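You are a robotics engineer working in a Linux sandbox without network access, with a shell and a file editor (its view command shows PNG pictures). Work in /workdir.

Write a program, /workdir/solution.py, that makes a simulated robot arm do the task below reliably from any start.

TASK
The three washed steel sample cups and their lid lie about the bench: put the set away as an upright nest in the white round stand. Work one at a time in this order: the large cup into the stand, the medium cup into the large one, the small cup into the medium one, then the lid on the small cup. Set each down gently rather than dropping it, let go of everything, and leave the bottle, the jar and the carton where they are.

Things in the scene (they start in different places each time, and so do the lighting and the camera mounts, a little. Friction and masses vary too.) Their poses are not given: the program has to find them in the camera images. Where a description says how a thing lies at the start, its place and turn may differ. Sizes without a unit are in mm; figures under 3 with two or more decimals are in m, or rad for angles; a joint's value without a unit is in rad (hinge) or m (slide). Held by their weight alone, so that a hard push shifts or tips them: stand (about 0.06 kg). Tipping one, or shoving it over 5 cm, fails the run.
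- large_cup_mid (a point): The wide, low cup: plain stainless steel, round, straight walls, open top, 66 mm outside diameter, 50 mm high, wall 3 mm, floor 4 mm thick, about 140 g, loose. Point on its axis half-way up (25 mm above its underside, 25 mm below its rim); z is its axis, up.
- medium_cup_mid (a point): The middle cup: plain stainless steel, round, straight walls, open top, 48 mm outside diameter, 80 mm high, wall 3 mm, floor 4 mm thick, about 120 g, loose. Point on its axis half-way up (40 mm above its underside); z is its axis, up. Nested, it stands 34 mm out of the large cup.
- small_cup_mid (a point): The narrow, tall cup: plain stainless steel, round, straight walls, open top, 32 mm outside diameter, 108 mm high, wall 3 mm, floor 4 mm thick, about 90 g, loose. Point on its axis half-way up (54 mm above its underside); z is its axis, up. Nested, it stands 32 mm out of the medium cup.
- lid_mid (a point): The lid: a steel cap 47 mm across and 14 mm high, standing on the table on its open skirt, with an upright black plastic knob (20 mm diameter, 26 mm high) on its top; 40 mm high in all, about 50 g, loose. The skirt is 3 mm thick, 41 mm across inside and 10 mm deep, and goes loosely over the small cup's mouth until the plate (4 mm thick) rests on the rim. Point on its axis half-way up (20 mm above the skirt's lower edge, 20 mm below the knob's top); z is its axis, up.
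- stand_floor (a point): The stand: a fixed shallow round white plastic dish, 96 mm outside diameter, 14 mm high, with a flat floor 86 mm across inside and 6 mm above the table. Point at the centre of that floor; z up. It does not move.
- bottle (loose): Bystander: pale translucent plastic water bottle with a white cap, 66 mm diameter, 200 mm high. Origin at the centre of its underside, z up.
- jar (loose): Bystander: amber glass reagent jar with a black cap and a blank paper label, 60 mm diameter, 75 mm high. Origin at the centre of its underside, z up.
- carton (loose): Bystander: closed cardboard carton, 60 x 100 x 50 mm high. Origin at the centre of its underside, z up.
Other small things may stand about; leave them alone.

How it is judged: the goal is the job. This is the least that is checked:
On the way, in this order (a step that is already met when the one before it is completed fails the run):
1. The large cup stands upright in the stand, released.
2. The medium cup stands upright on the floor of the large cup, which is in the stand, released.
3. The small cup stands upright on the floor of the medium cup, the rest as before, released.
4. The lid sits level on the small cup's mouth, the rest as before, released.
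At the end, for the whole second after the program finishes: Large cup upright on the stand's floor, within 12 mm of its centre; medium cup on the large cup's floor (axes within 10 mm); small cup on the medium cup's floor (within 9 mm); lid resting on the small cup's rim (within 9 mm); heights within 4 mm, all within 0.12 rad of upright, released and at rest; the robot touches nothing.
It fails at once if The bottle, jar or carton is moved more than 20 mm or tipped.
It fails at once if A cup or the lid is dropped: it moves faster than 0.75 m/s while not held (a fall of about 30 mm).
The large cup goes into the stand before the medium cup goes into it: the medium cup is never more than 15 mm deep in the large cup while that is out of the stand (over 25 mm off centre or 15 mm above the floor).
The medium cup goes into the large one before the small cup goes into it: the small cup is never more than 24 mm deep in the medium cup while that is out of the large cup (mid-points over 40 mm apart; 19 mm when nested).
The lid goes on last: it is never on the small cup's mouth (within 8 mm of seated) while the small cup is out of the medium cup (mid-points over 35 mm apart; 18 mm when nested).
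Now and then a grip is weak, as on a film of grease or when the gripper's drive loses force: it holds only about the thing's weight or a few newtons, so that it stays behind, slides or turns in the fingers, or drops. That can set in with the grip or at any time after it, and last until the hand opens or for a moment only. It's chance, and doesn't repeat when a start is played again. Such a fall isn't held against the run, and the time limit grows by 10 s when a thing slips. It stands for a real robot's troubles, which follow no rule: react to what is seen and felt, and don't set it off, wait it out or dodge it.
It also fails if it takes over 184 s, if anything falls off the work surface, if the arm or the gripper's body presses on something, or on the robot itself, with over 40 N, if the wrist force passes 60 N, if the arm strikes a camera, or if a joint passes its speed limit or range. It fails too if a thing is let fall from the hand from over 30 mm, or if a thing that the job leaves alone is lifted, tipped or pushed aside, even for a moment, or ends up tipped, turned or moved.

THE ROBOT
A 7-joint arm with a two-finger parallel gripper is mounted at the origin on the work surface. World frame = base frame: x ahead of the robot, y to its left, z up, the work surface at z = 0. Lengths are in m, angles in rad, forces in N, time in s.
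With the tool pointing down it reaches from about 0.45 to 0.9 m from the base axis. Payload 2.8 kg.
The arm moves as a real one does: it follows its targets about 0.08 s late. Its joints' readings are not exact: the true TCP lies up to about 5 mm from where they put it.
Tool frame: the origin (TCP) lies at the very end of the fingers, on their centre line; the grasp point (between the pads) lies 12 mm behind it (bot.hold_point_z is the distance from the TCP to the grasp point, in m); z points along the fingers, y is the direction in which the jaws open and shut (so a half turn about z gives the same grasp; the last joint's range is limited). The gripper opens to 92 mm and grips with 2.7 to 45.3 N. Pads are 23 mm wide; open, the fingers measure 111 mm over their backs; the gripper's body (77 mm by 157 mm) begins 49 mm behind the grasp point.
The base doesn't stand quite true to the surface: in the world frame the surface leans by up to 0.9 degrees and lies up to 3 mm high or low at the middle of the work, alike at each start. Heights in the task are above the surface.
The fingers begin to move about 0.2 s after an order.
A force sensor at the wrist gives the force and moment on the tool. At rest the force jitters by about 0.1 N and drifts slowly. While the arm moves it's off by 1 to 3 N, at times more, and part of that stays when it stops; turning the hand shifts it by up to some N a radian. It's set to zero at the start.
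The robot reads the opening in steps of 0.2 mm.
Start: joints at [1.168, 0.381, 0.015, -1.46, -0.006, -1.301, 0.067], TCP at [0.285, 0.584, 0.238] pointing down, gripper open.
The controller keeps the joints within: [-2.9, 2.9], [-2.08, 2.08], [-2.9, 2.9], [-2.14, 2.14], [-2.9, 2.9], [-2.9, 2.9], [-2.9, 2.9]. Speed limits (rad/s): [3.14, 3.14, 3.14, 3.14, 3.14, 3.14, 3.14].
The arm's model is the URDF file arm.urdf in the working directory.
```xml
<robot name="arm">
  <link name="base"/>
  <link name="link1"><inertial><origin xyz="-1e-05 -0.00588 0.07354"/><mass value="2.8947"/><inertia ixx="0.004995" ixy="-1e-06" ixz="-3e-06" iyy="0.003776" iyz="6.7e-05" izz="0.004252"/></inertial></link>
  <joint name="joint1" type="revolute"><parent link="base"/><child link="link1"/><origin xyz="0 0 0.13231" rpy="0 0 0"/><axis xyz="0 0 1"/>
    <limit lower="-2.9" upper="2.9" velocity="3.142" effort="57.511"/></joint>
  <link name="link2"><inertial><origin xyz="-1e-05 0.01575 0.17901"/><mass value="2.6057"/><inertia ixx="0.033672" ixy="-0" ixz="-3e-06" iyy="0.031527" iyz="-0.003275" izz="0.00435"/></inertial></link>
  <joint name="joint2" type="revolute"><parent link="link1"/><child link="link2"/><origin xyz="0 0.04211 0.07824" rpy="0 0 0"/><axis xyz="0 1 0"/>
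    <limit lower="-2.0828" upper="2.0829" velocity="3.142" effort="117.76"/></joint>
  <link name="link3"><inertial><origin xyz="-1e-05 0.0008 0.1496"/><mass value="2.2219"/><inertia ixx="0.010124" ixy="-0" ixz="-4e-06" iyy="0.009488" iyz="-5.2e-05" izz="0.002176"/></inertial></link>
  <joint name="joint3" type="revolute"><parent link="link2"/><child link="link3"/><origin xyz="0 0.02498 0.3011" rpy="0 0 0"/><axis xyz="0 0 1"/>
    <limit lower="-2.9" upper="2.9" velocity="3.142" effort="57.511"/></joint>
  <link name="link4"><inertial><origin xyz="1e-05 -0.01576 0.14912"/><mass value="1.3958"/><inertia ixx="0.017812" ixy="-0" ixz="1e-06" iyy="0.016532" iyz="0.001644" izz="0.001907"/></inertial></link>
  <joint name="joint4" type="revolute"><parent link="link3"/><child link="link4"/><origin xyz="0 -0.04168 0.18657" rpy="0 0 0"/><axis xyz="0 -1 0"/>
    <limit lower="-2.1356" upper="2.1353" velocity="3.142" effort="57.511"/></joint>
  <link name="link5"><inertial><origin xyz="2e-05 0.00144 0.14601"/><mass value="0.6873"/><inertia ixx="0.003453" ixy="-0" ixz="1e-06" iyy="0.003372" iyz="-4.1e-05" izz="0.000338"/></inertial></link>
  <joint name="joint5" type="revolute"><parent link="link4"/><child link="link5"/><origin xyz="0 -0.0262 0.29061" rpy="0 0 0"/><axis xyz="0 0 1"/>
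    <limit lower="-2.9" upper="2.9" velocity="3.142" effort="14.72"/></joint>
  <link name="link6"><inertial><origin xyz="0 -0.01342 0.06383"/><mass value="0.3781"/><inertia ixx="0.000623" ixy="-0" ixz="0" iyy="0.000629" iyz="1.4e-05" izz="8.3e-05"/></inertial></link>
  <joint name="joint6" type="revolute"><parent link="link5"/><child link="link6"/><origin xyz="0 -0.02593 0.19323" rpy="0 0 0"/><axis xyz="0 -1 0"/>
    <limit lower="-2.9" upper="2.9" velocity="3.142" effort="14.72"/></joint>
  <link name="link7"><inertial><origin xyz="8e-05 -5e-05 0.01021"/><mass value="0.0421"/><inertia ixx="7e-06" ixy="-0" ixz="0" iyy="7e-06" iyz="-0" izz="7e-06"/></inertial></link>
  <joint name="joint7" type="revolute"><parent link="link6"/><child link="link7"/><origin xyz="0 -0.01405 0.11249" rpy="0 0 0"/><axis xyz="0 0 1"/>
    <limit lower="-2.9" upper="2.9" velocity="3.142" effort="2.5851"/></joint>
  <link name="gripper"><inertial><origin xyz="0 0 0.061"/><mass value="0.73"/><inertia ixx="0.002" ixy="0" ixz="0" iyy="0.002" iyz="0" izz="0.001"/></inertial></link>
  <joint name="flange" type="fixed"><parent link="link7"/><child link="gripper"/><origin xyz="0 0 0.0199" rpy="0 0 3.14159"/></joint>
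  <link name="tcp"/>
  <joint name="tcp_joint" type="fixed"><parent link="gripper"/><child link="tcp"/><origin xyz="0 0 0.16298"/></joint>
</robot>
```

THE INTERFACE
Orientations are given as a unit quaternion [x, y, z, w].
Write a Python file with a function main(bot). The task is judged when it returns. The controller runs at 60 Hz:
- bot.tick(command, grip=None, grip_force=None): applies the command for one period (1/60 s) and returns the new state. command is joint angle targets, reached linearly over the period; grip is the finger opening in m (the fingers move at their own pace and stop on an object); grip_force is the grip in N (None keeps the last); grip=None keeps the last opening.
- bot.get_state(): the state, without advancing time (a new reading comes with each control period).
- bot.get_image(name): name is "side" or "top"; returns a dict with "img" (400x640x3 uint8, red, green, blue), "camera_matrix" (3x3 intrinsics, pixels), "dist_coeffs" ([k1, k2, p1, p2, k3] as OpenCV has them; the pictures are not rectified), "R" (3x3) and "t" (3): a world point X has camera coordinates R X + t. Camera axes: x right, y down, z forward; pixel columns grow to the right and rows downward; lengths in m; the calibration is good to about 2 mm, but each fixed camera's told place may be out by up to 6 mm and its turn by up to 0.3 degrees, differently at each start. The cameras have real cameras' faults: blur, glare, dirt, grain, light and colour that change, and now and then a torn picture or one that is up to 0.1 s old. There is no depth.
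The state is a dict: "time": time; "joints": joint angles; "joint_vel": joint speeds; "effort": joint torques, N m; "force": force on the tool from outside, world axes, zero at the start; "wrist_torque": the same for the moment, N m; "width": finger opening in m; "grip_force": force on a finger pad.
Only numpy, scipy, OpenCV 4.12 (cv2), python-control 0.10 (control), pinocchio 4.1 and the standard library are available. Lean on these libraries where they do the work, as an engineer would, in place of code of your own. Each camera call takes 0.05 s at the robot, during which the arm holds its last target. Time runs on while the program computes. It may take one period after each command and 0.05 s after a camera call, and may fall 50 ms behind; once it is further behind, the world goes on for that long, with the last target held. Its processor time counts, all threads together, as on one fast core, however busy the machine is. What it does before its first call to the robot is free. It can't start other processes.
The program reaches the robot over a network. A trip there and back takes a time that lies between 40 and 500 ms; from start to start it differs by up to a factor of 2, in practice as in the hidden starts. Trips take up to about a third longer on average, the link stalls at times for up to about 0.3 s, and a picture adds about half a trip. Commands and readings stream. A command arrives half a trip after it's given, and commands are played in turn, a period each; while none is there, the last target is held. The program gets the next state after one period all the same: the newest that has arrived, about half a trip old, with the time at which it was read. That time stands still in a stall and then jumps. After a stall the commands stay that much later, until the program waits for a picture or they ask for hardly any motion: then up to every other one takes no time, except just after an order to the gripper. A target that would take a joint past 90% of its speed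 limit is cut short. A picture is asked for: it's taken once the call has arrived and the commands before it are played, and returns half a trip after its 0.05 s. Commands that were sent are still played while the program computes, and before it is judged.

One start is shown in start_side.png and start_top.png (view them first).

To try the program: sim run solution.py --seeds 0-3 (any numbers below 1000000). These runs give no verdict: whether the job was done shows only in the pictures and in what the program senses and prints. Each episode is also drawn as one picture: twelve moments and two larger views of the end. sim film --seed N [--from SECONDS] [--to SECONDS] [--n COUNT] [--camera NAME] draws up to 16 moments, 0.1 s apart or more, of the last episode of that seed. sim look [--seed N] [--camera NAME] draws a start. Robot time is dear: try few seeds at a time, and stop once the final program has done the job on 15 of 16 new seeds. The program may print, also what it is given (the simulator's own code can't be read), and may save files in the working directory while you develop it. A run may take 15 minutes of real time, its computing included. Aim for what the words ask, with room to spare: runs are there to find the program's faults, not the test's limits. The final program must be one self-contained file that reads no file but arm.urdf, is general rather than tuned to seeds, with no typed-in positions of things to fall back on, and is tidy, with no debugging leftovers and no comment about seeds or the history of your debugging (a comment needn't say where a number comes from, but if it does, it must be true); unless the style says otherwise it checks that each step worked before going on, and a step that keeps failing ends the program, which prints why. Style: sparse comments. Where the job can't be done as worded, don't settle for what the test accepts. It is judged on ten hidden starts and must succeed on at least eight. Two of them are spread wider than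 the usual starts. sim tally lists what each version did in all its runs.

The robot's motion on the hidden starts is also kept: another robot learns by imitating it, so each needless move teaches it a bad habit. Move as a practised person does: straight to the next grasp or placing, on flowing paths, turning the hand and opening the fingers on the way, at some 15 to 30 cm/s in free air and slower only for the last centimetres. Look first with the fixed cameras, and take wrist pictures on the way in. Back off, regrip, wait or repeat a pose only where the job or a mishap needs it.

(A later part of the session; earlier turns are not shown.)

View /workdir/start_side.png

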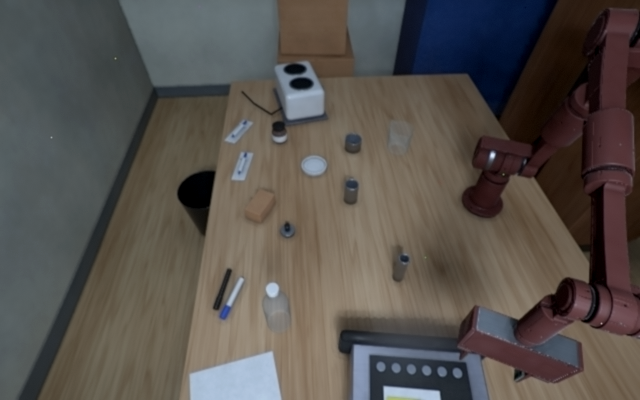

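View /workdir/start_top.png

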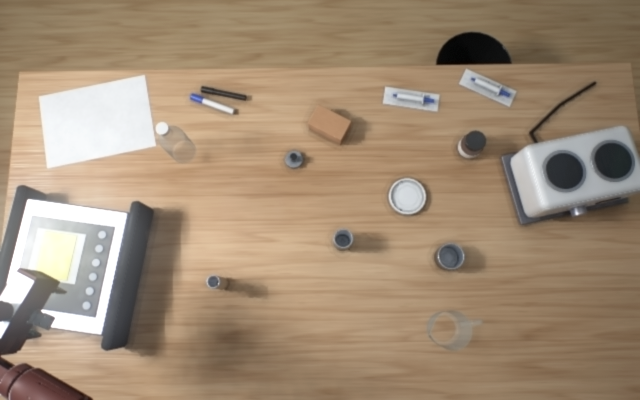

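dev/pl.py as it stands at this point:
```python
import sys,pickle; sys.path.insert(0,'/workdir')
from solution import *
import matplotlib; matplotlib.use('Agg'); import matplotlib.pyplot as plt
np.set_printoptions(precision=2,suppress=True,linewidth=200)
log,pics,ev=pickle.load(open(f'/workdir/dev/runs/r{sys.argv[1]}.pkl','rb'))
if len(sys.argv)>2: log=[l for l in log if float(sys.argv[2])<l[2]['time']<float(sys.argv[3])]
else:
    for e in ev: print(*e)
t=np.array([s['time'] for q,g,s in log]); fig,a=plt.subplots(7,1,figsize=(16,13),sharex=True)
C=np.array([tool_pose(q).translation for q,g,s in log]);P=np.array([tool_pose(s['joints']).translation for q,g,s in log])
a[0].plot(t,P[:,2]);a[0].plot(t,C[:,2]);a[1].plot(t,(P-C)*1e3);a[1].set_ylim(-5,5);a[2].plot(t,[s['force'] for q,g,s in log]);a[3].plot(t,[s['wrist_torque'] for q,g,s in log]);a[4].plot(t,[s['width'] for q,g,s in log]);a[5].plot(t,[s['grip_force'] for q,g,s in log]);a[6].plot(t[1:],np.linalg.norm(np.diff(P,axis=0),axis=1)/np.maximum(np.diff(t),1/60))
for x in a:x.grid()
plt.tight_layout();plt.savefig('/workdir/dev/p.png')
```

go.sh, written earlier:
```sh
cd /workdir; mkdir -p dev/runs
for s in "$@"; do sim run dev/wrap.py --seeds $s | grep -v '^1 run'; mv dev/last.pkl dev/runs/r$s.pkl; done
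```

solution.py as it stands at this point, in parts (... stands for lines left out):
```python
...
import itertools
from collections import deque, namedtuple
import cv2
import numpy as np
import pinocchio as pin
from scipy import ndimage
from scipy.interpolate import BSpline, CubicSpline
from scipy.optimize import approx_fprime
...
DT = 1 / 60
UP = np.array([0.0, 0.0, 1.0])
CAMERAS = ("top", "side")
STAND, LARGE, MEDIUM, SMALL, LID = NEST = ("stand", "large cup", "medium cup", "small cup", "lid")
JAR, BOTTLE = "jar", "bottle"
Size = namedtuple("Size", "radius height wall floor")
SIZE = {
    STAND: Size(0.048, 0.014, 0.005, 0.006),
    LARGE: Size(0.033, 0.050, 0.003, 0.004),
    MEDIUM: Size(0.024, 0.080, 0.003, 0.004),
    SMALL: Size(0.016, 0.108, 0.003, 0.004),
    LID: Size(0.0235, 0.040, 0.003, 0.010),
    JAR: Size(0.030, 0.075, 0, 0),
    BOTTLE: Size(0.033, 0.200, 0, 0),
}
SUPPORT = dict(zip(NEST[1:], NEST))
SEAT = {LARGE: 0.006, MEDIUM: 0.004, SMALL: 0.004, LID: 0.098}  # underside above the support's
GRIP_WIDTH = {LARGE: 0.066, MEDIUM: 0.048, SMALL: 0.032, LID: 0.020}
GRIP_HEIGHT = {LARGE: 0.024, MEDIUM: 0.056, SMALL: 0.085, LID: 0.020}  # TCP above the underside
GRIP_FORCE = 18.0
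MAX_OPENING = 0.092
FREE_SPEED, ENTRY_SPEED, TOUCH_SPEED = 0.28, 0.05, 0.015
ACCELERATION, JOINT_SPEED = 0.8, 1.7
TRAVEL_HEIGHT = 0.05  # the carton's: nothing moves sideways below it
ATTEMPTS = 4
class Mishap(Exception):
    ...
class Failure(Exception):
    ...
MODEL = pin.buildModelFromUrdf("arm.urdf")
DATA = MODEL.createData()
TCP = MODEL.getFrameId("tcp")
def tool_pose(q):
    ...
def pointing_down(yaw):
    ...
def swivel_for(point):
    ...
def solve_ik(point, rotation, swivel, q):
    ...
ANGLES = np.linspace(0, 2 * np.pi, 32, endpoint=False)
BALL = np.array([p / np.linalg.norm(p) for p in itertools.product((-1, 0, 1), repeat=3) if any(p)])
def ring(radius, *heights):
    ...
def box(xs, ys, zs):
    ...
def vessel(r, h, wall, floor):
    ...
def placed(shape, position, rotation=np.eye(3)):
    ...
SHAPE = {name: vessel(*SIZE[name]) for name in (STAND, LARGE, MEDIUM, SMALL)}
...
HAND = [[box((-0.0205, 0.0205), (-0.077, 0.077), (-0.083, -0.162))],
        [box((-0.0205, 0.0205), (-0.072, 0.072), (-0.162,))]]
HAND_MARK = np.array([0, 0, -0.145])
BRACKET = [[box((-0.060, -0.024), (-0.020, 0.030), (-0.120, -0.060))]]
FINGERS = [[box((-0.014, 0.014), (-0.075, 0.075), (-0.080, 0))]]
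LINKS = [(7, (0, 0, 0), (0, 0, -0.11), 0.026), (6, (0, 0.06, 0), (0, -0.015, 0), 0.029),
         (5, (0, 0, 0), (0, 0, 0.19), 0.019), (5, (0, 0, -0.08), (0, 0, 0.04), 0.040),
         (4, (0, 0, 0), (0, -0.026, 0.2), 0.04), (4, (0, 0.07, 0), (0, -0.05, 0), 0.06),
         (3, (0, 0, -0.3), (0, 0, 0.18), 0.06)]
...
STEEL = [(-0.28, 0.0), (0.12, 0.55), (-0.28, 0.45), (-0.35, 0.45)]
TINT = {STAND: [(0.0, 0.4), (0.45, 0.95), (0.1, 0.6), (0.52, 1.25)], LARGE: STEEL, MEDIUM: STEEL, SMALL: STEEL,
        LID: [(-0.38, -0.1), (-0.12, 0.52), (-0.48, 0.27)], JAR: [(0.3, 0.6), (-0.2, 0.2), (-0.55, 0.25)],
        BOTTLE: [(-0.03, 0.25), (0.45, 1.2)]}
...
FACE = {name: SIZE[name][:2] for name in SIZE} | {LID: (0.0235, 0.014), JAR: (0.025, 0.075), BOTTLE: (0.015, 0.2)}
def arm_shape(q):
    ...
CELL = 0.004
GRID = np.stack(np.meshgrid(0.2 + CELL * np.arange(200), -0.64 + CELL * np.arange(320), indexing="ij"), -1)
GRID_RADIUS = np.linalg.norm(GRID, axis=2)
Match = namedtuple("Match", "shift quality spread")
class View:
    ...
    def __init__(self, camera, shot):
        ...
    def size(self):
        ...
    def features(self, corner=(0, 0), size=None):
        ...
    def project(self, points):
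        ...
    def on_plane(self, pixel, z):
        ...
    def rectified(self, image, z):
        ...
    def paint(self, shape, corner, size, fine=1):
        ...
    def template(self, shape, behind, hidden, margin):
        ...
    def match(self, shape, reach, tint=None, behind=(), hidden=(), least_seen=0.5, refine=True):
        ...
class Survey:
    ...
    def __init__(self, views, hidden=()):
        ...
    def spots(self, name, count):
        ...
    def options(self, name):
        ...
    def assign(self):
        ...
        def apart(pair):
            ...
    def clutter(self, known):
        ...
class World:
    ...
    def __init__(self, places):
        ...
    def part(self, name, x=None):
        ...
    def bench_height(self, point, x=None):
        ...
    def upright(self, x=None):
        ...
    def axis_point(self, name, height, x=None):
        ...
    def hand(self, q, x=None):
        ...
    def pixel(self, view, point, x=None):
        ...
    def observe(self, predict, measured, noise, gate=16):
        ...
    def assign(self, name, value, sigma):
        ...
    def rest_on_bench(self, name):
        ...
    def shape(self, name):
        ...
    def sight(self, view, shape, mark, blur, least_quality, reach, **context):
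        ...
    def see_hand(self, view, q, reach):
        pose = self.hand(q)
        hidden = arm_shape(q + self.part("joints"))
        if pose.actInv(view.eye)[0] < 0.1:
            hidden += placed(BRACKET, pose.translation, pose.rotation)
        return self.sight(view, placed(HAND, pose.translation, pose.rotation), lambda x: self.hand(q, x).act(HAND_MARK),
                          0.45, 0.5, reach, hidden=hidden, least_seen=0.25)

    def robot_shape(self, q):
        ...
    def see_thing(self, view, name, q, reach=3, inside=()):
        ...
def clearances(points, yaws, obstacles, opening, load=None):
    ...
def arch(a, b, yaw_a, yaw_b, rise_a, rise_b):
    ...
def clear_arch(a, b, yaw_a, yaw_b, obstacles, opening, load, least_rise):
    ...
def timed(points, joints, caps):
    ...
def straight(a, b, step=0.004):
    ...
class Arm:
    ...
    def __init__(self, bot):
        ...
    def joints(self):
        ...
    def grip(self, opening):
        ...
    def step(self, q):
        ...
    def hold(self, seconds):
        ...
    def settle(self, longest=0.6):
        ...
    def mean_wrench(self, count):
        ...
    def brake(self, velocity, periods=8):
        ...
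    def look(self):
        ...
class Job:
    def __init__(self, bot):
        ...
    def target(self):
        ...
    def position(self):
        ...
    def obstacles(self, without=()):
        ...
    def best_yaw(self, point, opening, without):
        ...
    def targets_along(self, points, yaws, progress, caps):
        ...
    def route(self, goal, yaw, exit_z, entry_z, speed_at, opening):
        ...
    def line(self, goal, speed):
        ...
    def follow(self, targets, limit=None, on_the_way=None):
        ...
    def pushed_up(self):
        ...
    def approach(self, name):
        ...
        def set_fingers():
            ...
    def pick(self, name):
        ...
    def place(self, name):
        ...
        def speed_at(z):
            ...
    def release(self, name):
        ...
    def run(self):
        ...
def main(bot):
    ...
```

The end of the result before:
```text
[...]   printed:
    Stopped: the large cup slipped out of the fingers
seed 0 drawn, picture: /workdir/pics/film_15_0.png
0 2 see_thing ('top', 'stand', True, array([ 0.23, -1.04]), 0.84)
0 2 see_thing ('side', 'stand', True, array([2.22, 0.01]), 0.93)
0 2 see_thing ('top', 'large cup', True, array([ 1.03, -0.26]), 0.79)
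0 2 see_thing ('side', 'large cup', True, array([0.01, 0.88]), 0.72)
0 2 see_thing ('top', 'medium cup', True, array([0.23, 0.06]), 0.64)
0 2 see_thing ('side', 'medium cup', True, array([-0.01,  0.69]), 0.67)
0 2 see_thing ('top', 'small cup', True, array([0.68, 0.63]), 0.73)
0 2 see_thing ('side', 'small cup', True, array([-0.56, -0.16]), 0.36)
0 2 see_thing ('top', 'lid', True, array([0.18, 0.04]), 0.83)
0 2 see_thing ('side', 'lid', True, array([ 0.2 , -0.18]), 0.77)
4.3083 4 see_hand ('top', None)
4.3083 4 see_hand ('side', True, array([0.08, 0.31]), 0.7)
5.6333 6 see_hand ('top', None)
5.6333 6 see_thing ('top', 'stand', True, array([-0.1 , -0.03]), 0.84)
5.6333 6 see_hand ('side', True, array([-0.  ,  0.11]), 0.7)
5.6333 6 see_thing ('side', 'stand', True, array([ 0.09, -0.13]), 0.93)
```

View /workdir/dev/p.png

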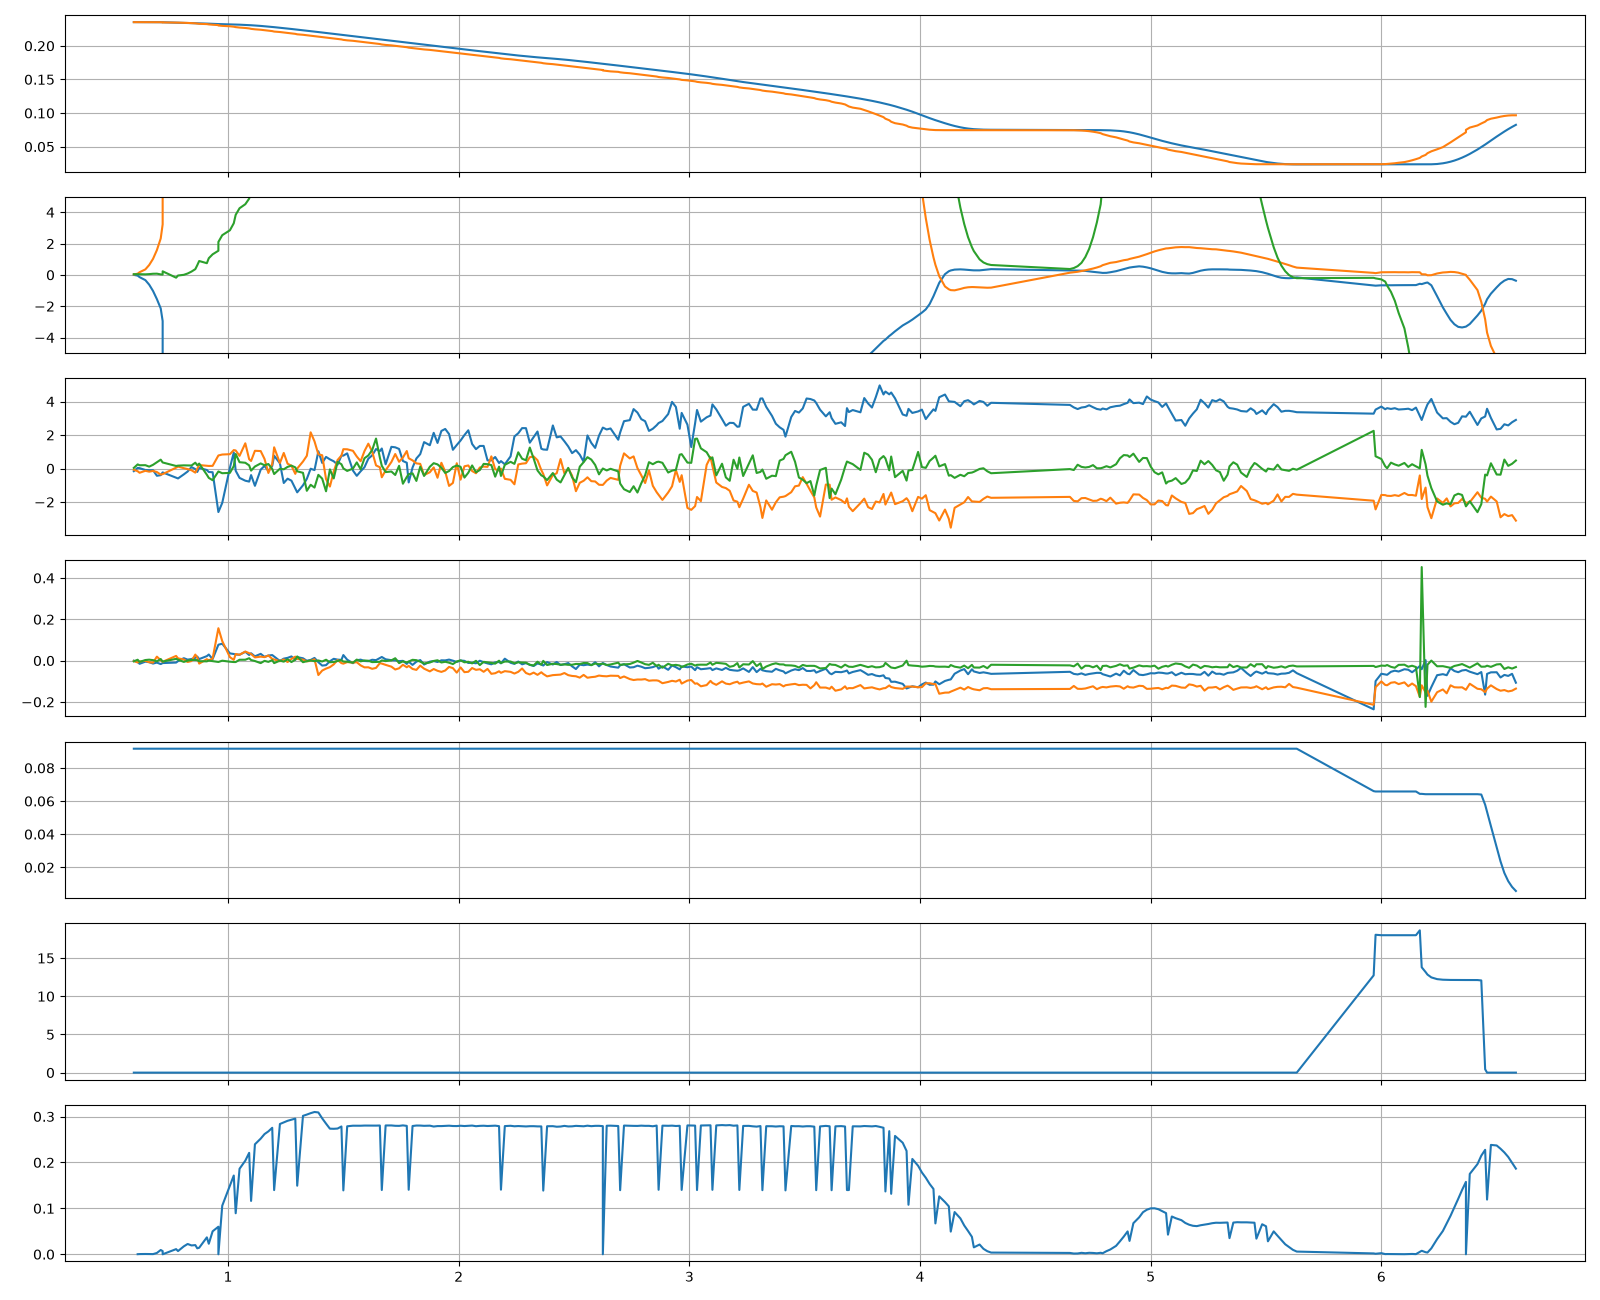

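```bash
cd /workdir; sim film --seed 0 --from 5.6 --to 7.2 --n 12 --camera side; python - <<'E'
import sys,pickle; sys.path.insert(0,'/workdir')
from solution import *
np.set_printoptions(precision=2,suppress=True,linewidth=200)
log,pics,ev=pickle.load(open('dev/runs/r0.pkl','rb'))
for q,g,s in log:
    if s['time']>5.9: print(s['time'],tool_pose(s['joints']).translation*1e3,s['force'],s['wrist_torque'],round(s['width']*1e3,1),round(s['grip_force'],1))
T=[]
for n,d,s in pics[2:]:
    v=View(n,d);u=v.project(tool_pose(s['joints']).translation+[0,0,.06])[0]
    T.append(cv2.resize(cv2.getRectSubPix(d['img'],(110,110),tuple(u)),None,fx=4,fy=4,interpolation=cv2.INTER_CUBIC)[...,::-1])
cv2.imwrite('dev/g.png',np.hstack(T))
E
```

View /workdir/dev/g.png

```text
picture: /workdir/pics/part_0_0.png
5.9667 [ 620.83 -147.88   23.67] [ 3.28 -1.92  2.25] [-0.24 -0.21 -0.03] 66.0 12.7
5.975 [ 620.82 -147.9    23.67] [ 3.52 -2.44  0.73] [-0.1  -0.13 -0.03] 65.8 18.1
6.0 [ 620.85 -147.84   23.68] [ 3.7  -1.58  0.57] [-0.06 -0.1  -0.02] 65.8 18.0
6.0167 [ 620.84 -147.84   23.68] [ 3.54 -1.59  0.14] [-0.07 -0.12 -0.03] 65.8 18.0
6.025 [ 620.85 -147.84   23.68] [ 3.6  -1.63  0.02] [-0.07 -0.12 -0.02] 65.8 18.0
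6.0417 [ 620.85 -147.83   23.67] [ 3.56 -1.64  0.35] [-0.05 -0.11 -0.03] 65.8 18.0
6.0583 [ 620.85 -147.84   23.68] [ 3.6  -1.59  0.24] [-0.05 -0.1  -0.03] 65.8 18.0
6.075 [ 620.85 -147.84   23.68] [ 3.52 -1.64  0.17] [-0.05 -0.11 -0.02] 65.8 18.0
6.1 [ 620.85 -147.84   23.67] [ 3.55 -1.46  0.33] [-0.04 -0.11 -0.02] 65.8 18.0
6.1167 [ 620.84 -147.85   23.68] [ 3.57 -1.58  0.09] [-0.04 -0.12 -0.03] 65.8 18.0
6.1333 [ 620.85 -147.83   23.68] [ 3.49 -1.58  0.26] [-0.06 -0.11 -0.02] 65.8 18.0
6.15 [ 620.85 -147.84   23.68] [ 3.64 -1.62  0.13] [-0.04 -0.12 -0.03] 65.8 18.0
6.1667 [ 620.93 -147.84   23.67] [ 3.15 -0.41  0.01] [-0.03 -0.17 -0.18] 64.4 18.6
6.175 [ 620.91 -147.97   23.68] [ 2.9  -1.82  1.12] [-0.04 -0.12  0.45] 64.4 13.8
6.1917 [ 620.98 -147.98   23.68] [ 3.54 -1.14  0.25] [ 0.   -0.15 -0.22] 64.2 13.2
6.2 [ 621.01 -148.03   23.69] [ 3.83 -2.31 -0.43] [-0.17 -0.15 -0.02] 64.2 12.8
6.2167 [ 620.83 -148.03   23.81] [ 4.15 -2.97 -1.17] [-0.13 -0.2   0.  ] 64.2 12.5
6.2417 [ 620.13 -147.92   24.24] [ 3.34 -1.79 -1.96] [-0.07 -0.15 -0.03] 64.2 12.2
6.2667 [ 619.41 -147.85   25.28] [ 3.   -2.05 -2.16] [-0.07 -0.14 -0.03] 64.2 12.2
6.2833 [ 619.01 -147.84   26.33] [ 3.01 -1.78 -2.08] [-0.07 -0.16 -0.03] 64.2 12.1
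6.3 [ 618.61 -147.81   27.67] [ 2.79 -2.26 -2.13] [-0.04 -0.12 -0.03] 64.2 12.1
6.3167 [ 618.33 -147.82   29.36] [ 2.64 -2.08 -1.61] [-0.05 -0.13 -0.03] 64.2 12.1
6.3333 [ 618.16 -147.86   31.36] [ 2.73 -2.05 -1.5 ] [-0.06 -0.13 -0.02] 64.2 12.1
6.35 [ 618.13 -147.93   33.7 ] [ 3.11 -1.81 -1.58] [-0.05 -0.13 -0.02] 64.2 12.1
6.3667 [ 618.17 -148.01   36.33] [ 3.09 -2.05 -2.26] [-0.05 -0.14 -0.03] 64.2 12.1
6.3667 [ 618.17 -148.01   36.33] [ 3.09 -2.05 -2.26] [-0.05 -0.14 -0.03] 64.2 12.1
6.3833 [ 618.31 -148.11   39.24] [ 3.39 -2.01 -1.95] [-0.05 -0.11 -0.03] 64.2 12.1
6.4167 [ 618.79 -148.34   45.78] [ 2.6  -1.42 -2.61] [-0.07 -0.14 -0.01] 64.2 12.1
6.4333 [ 619.   -148.44   49.35] [ 2.99 -1.74 -2.13] [-0.06 -0.14 -0.03] 64.0 12.1
6.45 [ 619.3  -148.66   53.13] [ 3.1  -1.81 -0.36] [-0.16 -0.15 -0.03] 57.8 0.4
6.4583 [ 619.46 -148.73   55.11] [ 3.57 -1.98 -0.41] [-0.06 -0.14 -0.02] 53.5 0.0
6.475 [ 619.69 -148.92   59.08] [ 3.02 -1.68  0.31] [-0.06 -0.12 -0.03] 44.9 0.0
6.5 [ 619.99 -149.13   64.99] [ 2.33 -1.97 -0.36] [-0.06 -0.14 -0.02] 32.2 0.0
6.5167 [ 620.15 -149.28   68.82] [ 2.37 -2.91 -0.37] [-0.08 -0.15 -0.02] 23.6 0.0
6.5333 [ 620.26 -149.36   72.51] [ 2.64 -2.72  0.53] [-0.07 -0.14 -0.04] 16.6 0.0
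6.55 [ 620.33 -149.42   76.05] [ 2.57 -2.84  0.16] [-0.07 -0.15 -0.03] 11.7 0.0
6.5667 [ 620.29 -149.45   79.38] [ 2.76 -2.78  0.28] [-0.06 -0.15 -0.04] 8.2 0.0
6.5833 [ 620.19 -149.44   82.49] [ 2.9  -3.11  0.48] [-0.11 -0.14 -0.03] 5.7 0.0
```

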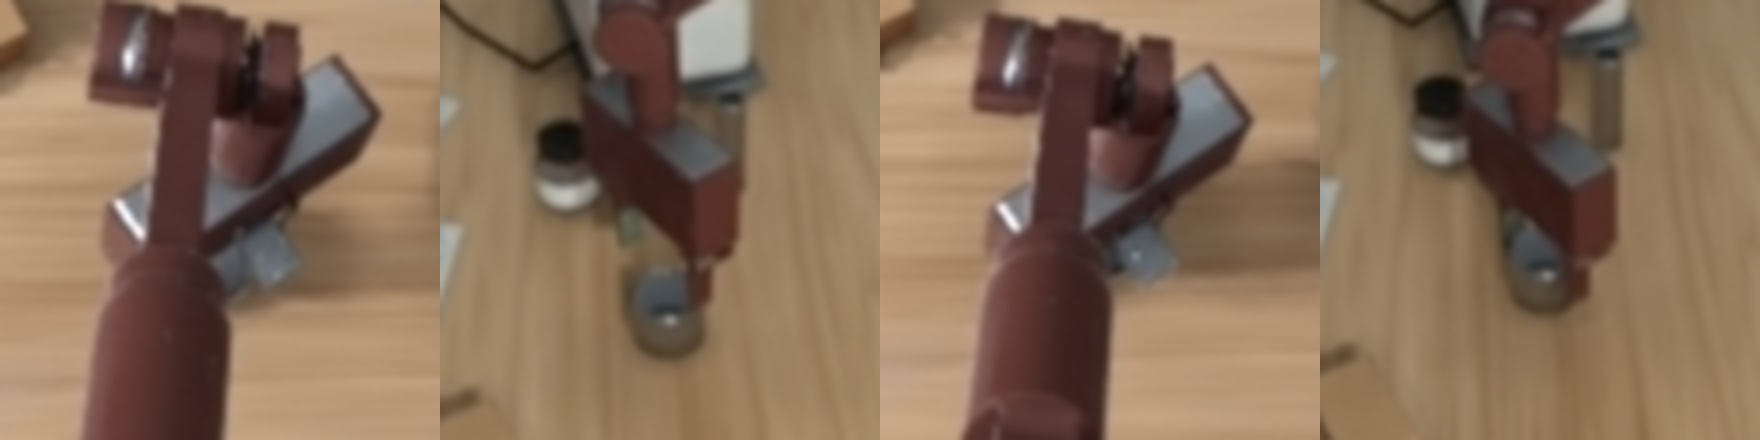

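```bash
cd /workdir; sed -i 's/hidden=hidden, least_seen=0.25/hidden=hidden, least_seen=0.12/' solution.py; bash dev/go.sh 0 1; python dev/pl.py 0
```

View /workdir/dev/p.png

```text
seed 0: ran (30.82 s, 0.21 s of it while the program computed)
  peaks (forces smoothed over 0.04 s; joint_speed as a share of its limit): {'wrist_N': 11.28, 'joint_speed': 0.35}
  printed:
    large cup touch [ 0.36 -0.4  -1.64] held [-0.41  0.   23.7 ]
    medium cup touch [0.08 0.11 1.51] held [-0.37 -0.   57.43]
    small cup touch [0.19 0.1  1.13] held [-0.34  0.   85.25]
    Stopped: the lid slipped out of the fingers
seed 0 drawn, picture: /workdir/pics/film_16_0.png
seed 1: ran (33.76 s, 0.28 s of it while the program computed)
  peaks (forces smoothed over 0.04 s; joint_speed as a share of its limit): {'wrist_N': 9.91, 'joint_speed': 0.32}
  printed:
    large cup touch [0.38 0.3  1.91] held [ 0.75  0.   23.9 ]
    medium cup touch [ 0.   -0.13  1.69] held [-2.24 -0.   57.1 ]
    small cup touch [ 0.02 -0.   -0.12] held [ 0.16 -0.   84.6 ]
    lid touch [ 0.13 -0.08  0.93] held [ 0.05 -0.   19.93]
seed 1 drawn, picture: /workdir/pics/film_17_1.png
0 2 see_thing ('top', 'stand', True, array([ 0.23, -1.04]), 0.84)
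0 2 see_thing ('side', 'stand', True, array([2.22, 0.01]), 0.93)
0 2 see_thing ('top', 'large cup', True, array([ 1.03, -0.26]), 0.79)
0 2 see_thing ('side', 'large cup', True, array([0.01, 0.88]), 0.72)
0 2 see_thing ('top', 'medium cup', True, array([0.23, 0.06]), 0.64)
0 2 see_thing ('side', 'medium cup', True, array([-0.01,  0.69]), 0.67)
0 2 see_thing ('top', 'small cup', True, array([0.68, 0.63]), 0.73)
0 2 see_thing ('side', 'small cup', True, array([-0.56, -0.16]), 0.36)
0 2 see_thing ('top', 'lid', True, array([0.18, 0.04]), 0.83)
0 2 see_thing ('side', 'lid', True, array([ 0.2 , -0.18]), 0.77)
4.225 4 see_hand ('top', True, array([ 1.62, -0.6 ]), 0.9)
4.225 4 see_hand ('side', True, array([0.62, 1.12]), 0.71)
5.5333 6 see_hand ('top', True, array([-0.73, -0.07]), 0.91)
5.5333 6 see_thing ('top', 'stand', True, array([-0.06,  0.01]), 0.84)
5.5333 6 see_hand ('side', True, array([0.15, 0.43]), 0.69)
5.5333 6 see_thing ('side', 'stand', True, array([-0.01, -0.25]), 0.93)
9.25 8 see_hand ('top', True, array([-0.45, -1.5 ]), 0.74)
9.25 8 see_hand ('side', True, array([ 0.01, -0.09]), 0.85)
9.25 8 release ('large cup', {'stand': array([562. , 221.3,   0.3]), 'large cup': array([564. , 221.2,   6.3]), 'medium cup': array([407. , 325.6,  -0. ]), 'small cup': array([ 548.2, -347. ,    0.5]), 'lid': array([454.8, 104.9,   0.2])}, array([ 0.47,  1.71, -0.44]), array([-2.35,  0.58, -1.88,  0.32, -0.52,  0.2 ,  0.  ]))
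11.8 10 see_hand ('top', True, array([-0.23, -0.48]), 0.68)
11.8 10 see_thing ('top', 'large cup', True, array([ 0.15, -0.16]), 0.59)
11.8 10 see_hand ('side', True, array([-0.66, -0.9 ]), 0.82)
11.8 10 see_thing ('side', 'large cup', True, array([0.59, 0.03]), 0.58)
15.1167 12 see_hand ('top', True, array([-0.09, -0.19]), 0.75)
15.1167 12 see_hand ('side', True, array([ 0.  , -0.01]), 0.81)
15.1167 12 release ('medium cup', {'stand': array([561.5, 220.8,  -1. ]), 'large cup': array([563.8, 220.4,   5. ]), 'medium cup': array([563.9, 220.6,   9. ]), 'small cup': array([ 547.8, -347.8,    0.7]), 'lid': array([454.2, 104.2,  -0.9])}, array([-0.22,  2.88, -3.01]), array([-2.84,  0.56, -2.5 , -0.15, -0.63, -0.04, -0.  ]))
19.0333 14 see_hand ('top', None)
19.0333 14 see_thing ('top', 'medium cup', True, array([ 0.17, -0.16]), 0.78)
19.0333 14 see_hand ('side', True, array([-0.01, -0.29]), 0.67)
19.0333 14 see_thing ('side', 'medium cup', True, array([ 0.33, -0.5 ]), 0.59)
24.0583 16 see_hand ('top', True, array([-0.04, -0.2 ]), 0.78)
24.0583 16 see_hand ('side', True, array([ 0.16, -0.  ]), 0.81)
24.0583 16 release ('small cup', {'stand': array([561.5, 220.8,  -0.7]), 'large cup': array([563.8, 220.4,   5.3]), 'medium cup': array([563.9, 220.1,   9.4]), 'small cup': array([564.7, 220.6,  13.4]), 'lid': array([454.2, 104.2,  -0.9])}, array([-0.19,  3.39, -1.96]), array([-2.78,  0.55, -2.55, -0.12, -0.85, -0.02,  0.  ]))
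27.125 18 see_hand ('top', True, array([-0.06,  0.06]), 0.77)
27.125 18 see_thing ('top', 'small cup', True, array([ 0.34, -0.24]), 0.64)
27.125 18 see_hand ('side', True, array([-0.1, -0.1]), 0.83)
27.125 18 see_thing ('side', 'small cup', True, array([ 0.18, -0.7 ]), 0.51)
```

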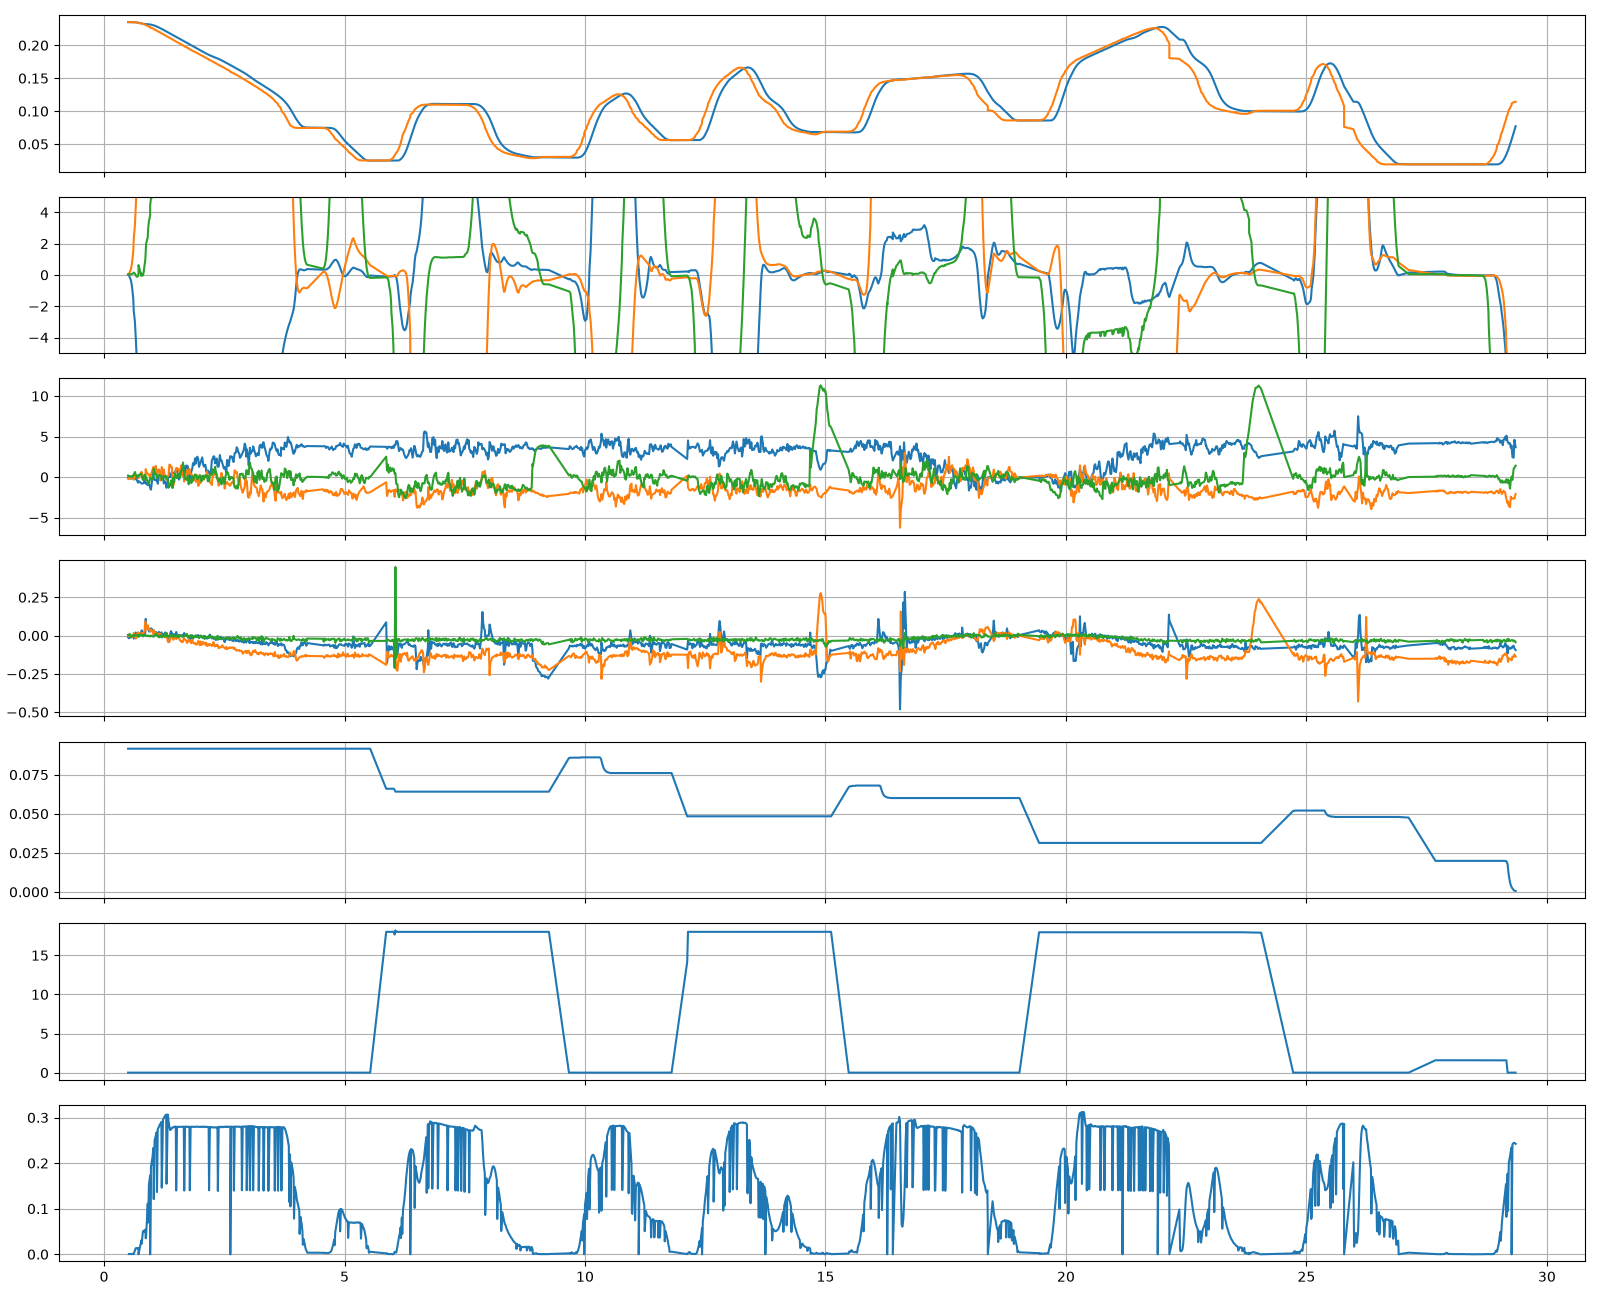

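View /workdir/pics/film_17_1.png

```bash
cd /workdir; python dev/pl.py 1 | cut -c1-150; python dev/pl.py 1 12 22
```

View /workdir/dev/p.png

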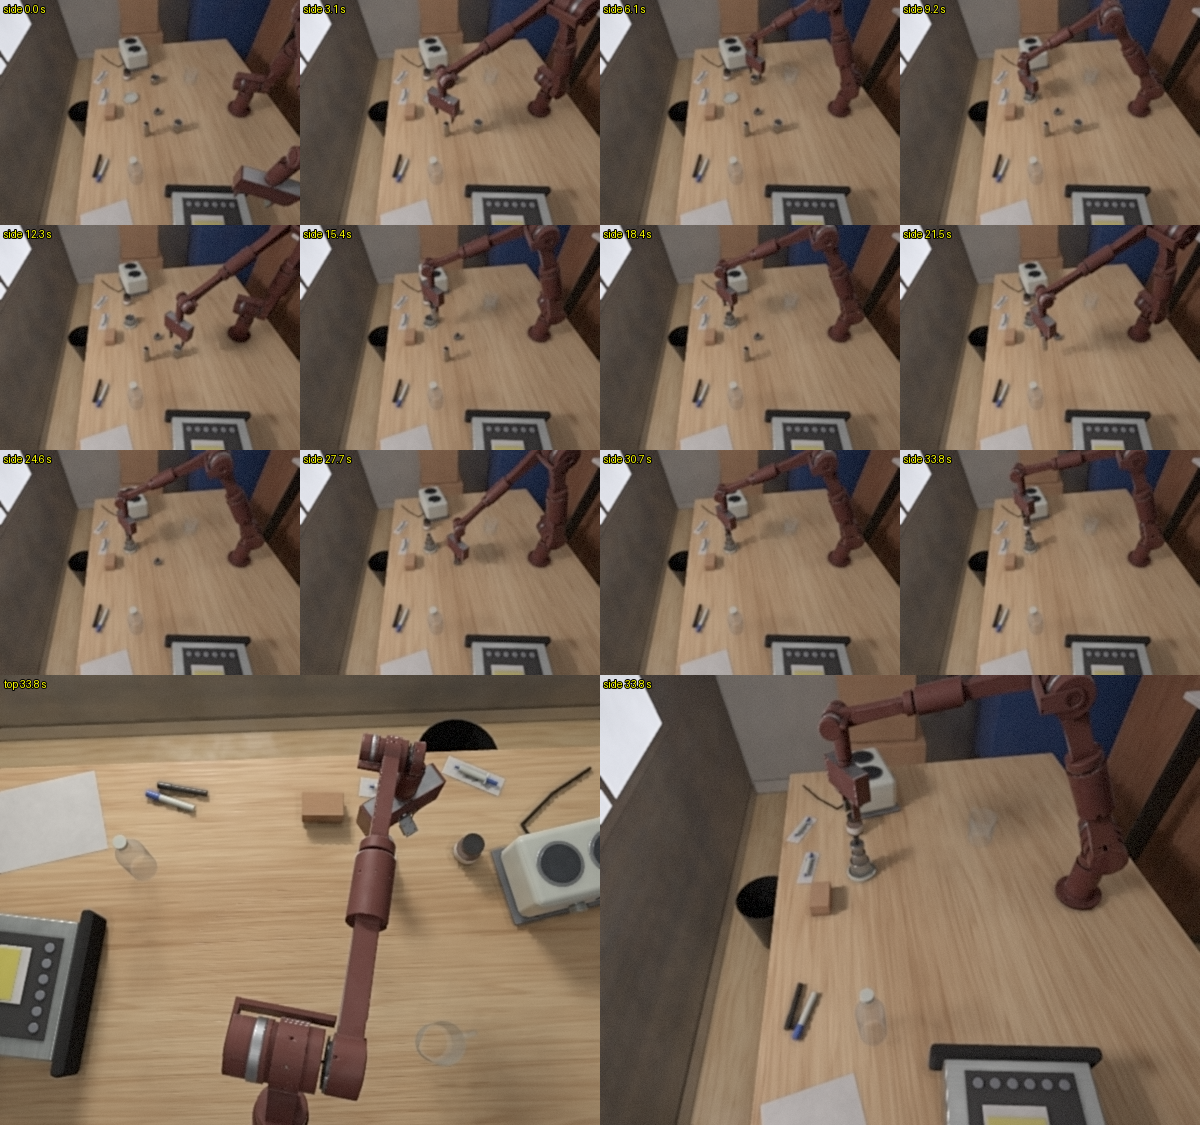

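```text
0 2 see_thing ('top', 'stand', True, array([-1.66,  0.92]), 0.85)
0 2 see_thing ('side', 'stand', True, array([-1.99, -1.94]), 0.85)
0 2 see_thing ('top', 'large cup', True, array([-0.8 ,  0.93]), 0.8)
0 2 see_thing ('side', 'large cup', True, array([-0.2 ,  0.83]), 0.67)
0 2 see_thing ('top', 'medium cup', True, array([-0.29, -0.19]), 0.79)
0 2 see_thing ('side', 'medium cup', True, array([-0.14,  0.03]), 0.63)
0 2 see_thing ('top', 'small cup', True, array([-0.55, -0.37]), 0.68)
0 2 see_thing ('side', 'small cup', True, array([-0.05, -0.27]), 0.55)
0 2 see_thing ('top', 'lid', True, array([-0.69, -0.11]), 0.8)
0 2 see_thing ('side', 'lid', True, array([-0.09,  0.03]), 0.7)
5.225 4 see_hand ('top', None)
5.225 4 see_hand ('side', True, array([1.86, 1.01]), 0.59)
6.6583 6 see_hand ('top', None)
6.6583 6 see_thing ('top', 'stand', True, array([-0.08, -0.02]), 0.85)
6.6583 6 see_hand ('side', True, array([ 0.44, -0.18]), 0.62)
6.6583 6 see_thing ('side', 'stand', True, array([-0.08, -0.31]), 0.84)
9.7917 8 see_hand ('top', True, array([ 0.97, -0.11]), 0.94)
9.7917 8 see_hand ('side', True, array([0.11, 0.54]), 0.6)
9.7917 8 release ('large cup', {'stand': array([ 670.3, -188.5,    1.5]), 'large cup': array([ 671.9, -189.6,    7.5]), 'medium cup': array([417.9, 11
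13.1 10 see_hand ('top', True, array([-0.65, -1.26]), 0.93)
13.1 10 see_thing ('top', 'large cup', True, array([-0.04, -0.23]), 0.67)
13.1 10 see_hand ('side', True, array([-0.54, -0.16]), 0.79)
13.1 10 see_thing ('side', 'large cup', True, array([-0.22, -0.93]), 0.66)
17.25 12 see_hand ('top', True, array([ 0.17, -0.05]), 0.84)
17.25 12 see_hand ('side', True, array([0.11, 0.11]), 0.56)
17.25 12 release ('medium cup', {'stand': array([ 669.3, -190.5,    1.9]), 'large cup': array([ 671.7, -192.2,    7.9]), 'medium cup': array([ 672.2, 
20.325 14 see_hand ('top', True, array([ 0.14, -0.06]), 0.9)
20.325 14 see_thing ('top', 'medium cup', True, array([ 0.49, -0.13]), 0.77)
20.325 14 see_hand ('side', True, array([-0.21,  0.06]), 0.58)
20.325 14 see_thing ('side', 'medium cup', True, array([-0.01, -0.06]), 0.74)
24.4333 16 see_hand ('top', True, array([-0.01,  0.01]), 0.86)
24.4333 16 see_hand ('side', np.False_, array([0.14, 0.02]), 0.49)
24.4333 16 release ('small cup', {'stand': array([ 669.2, -190.5,    2.1]), 'large cup': array([ 671.7, -192.3,    8.1]), 'medium cup': array([ 672.2,
27.25 18 see_hand ('top', True, array([0.24, 0.04]), 0.93)
27.25 18 see_thing ('top', 'small cup', True, array([ 0.24, -0.21]), 0.78)
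27.25 18 see_hand ('side', True, array([-0.03, -0.12]), 0.68)
27.25 18 see_thing ('side', 'small cup', True, array([-0.03,  0.04]), 0.66)
30.5333 20 see_hand ('top', True, array([-0.03, -0.01]), 0.87)
30.5333 20 see_hand ('side', np.False_, array([0.28, 0.01]), 0.49)
30.5333 20 release ('lid', {'stand': array([ 669.3, -190.4,    2.1]), 'large cup': array([ 671.7, -192.2,    8.1]), 'medium cup': array([ 672.3, -193.
32.0083 22 see_thing ('top', 'lid', None)
32.0083 22 see_thing ('side', 'lid', True, array([ 0.1, -0.1]), 0.62)
```

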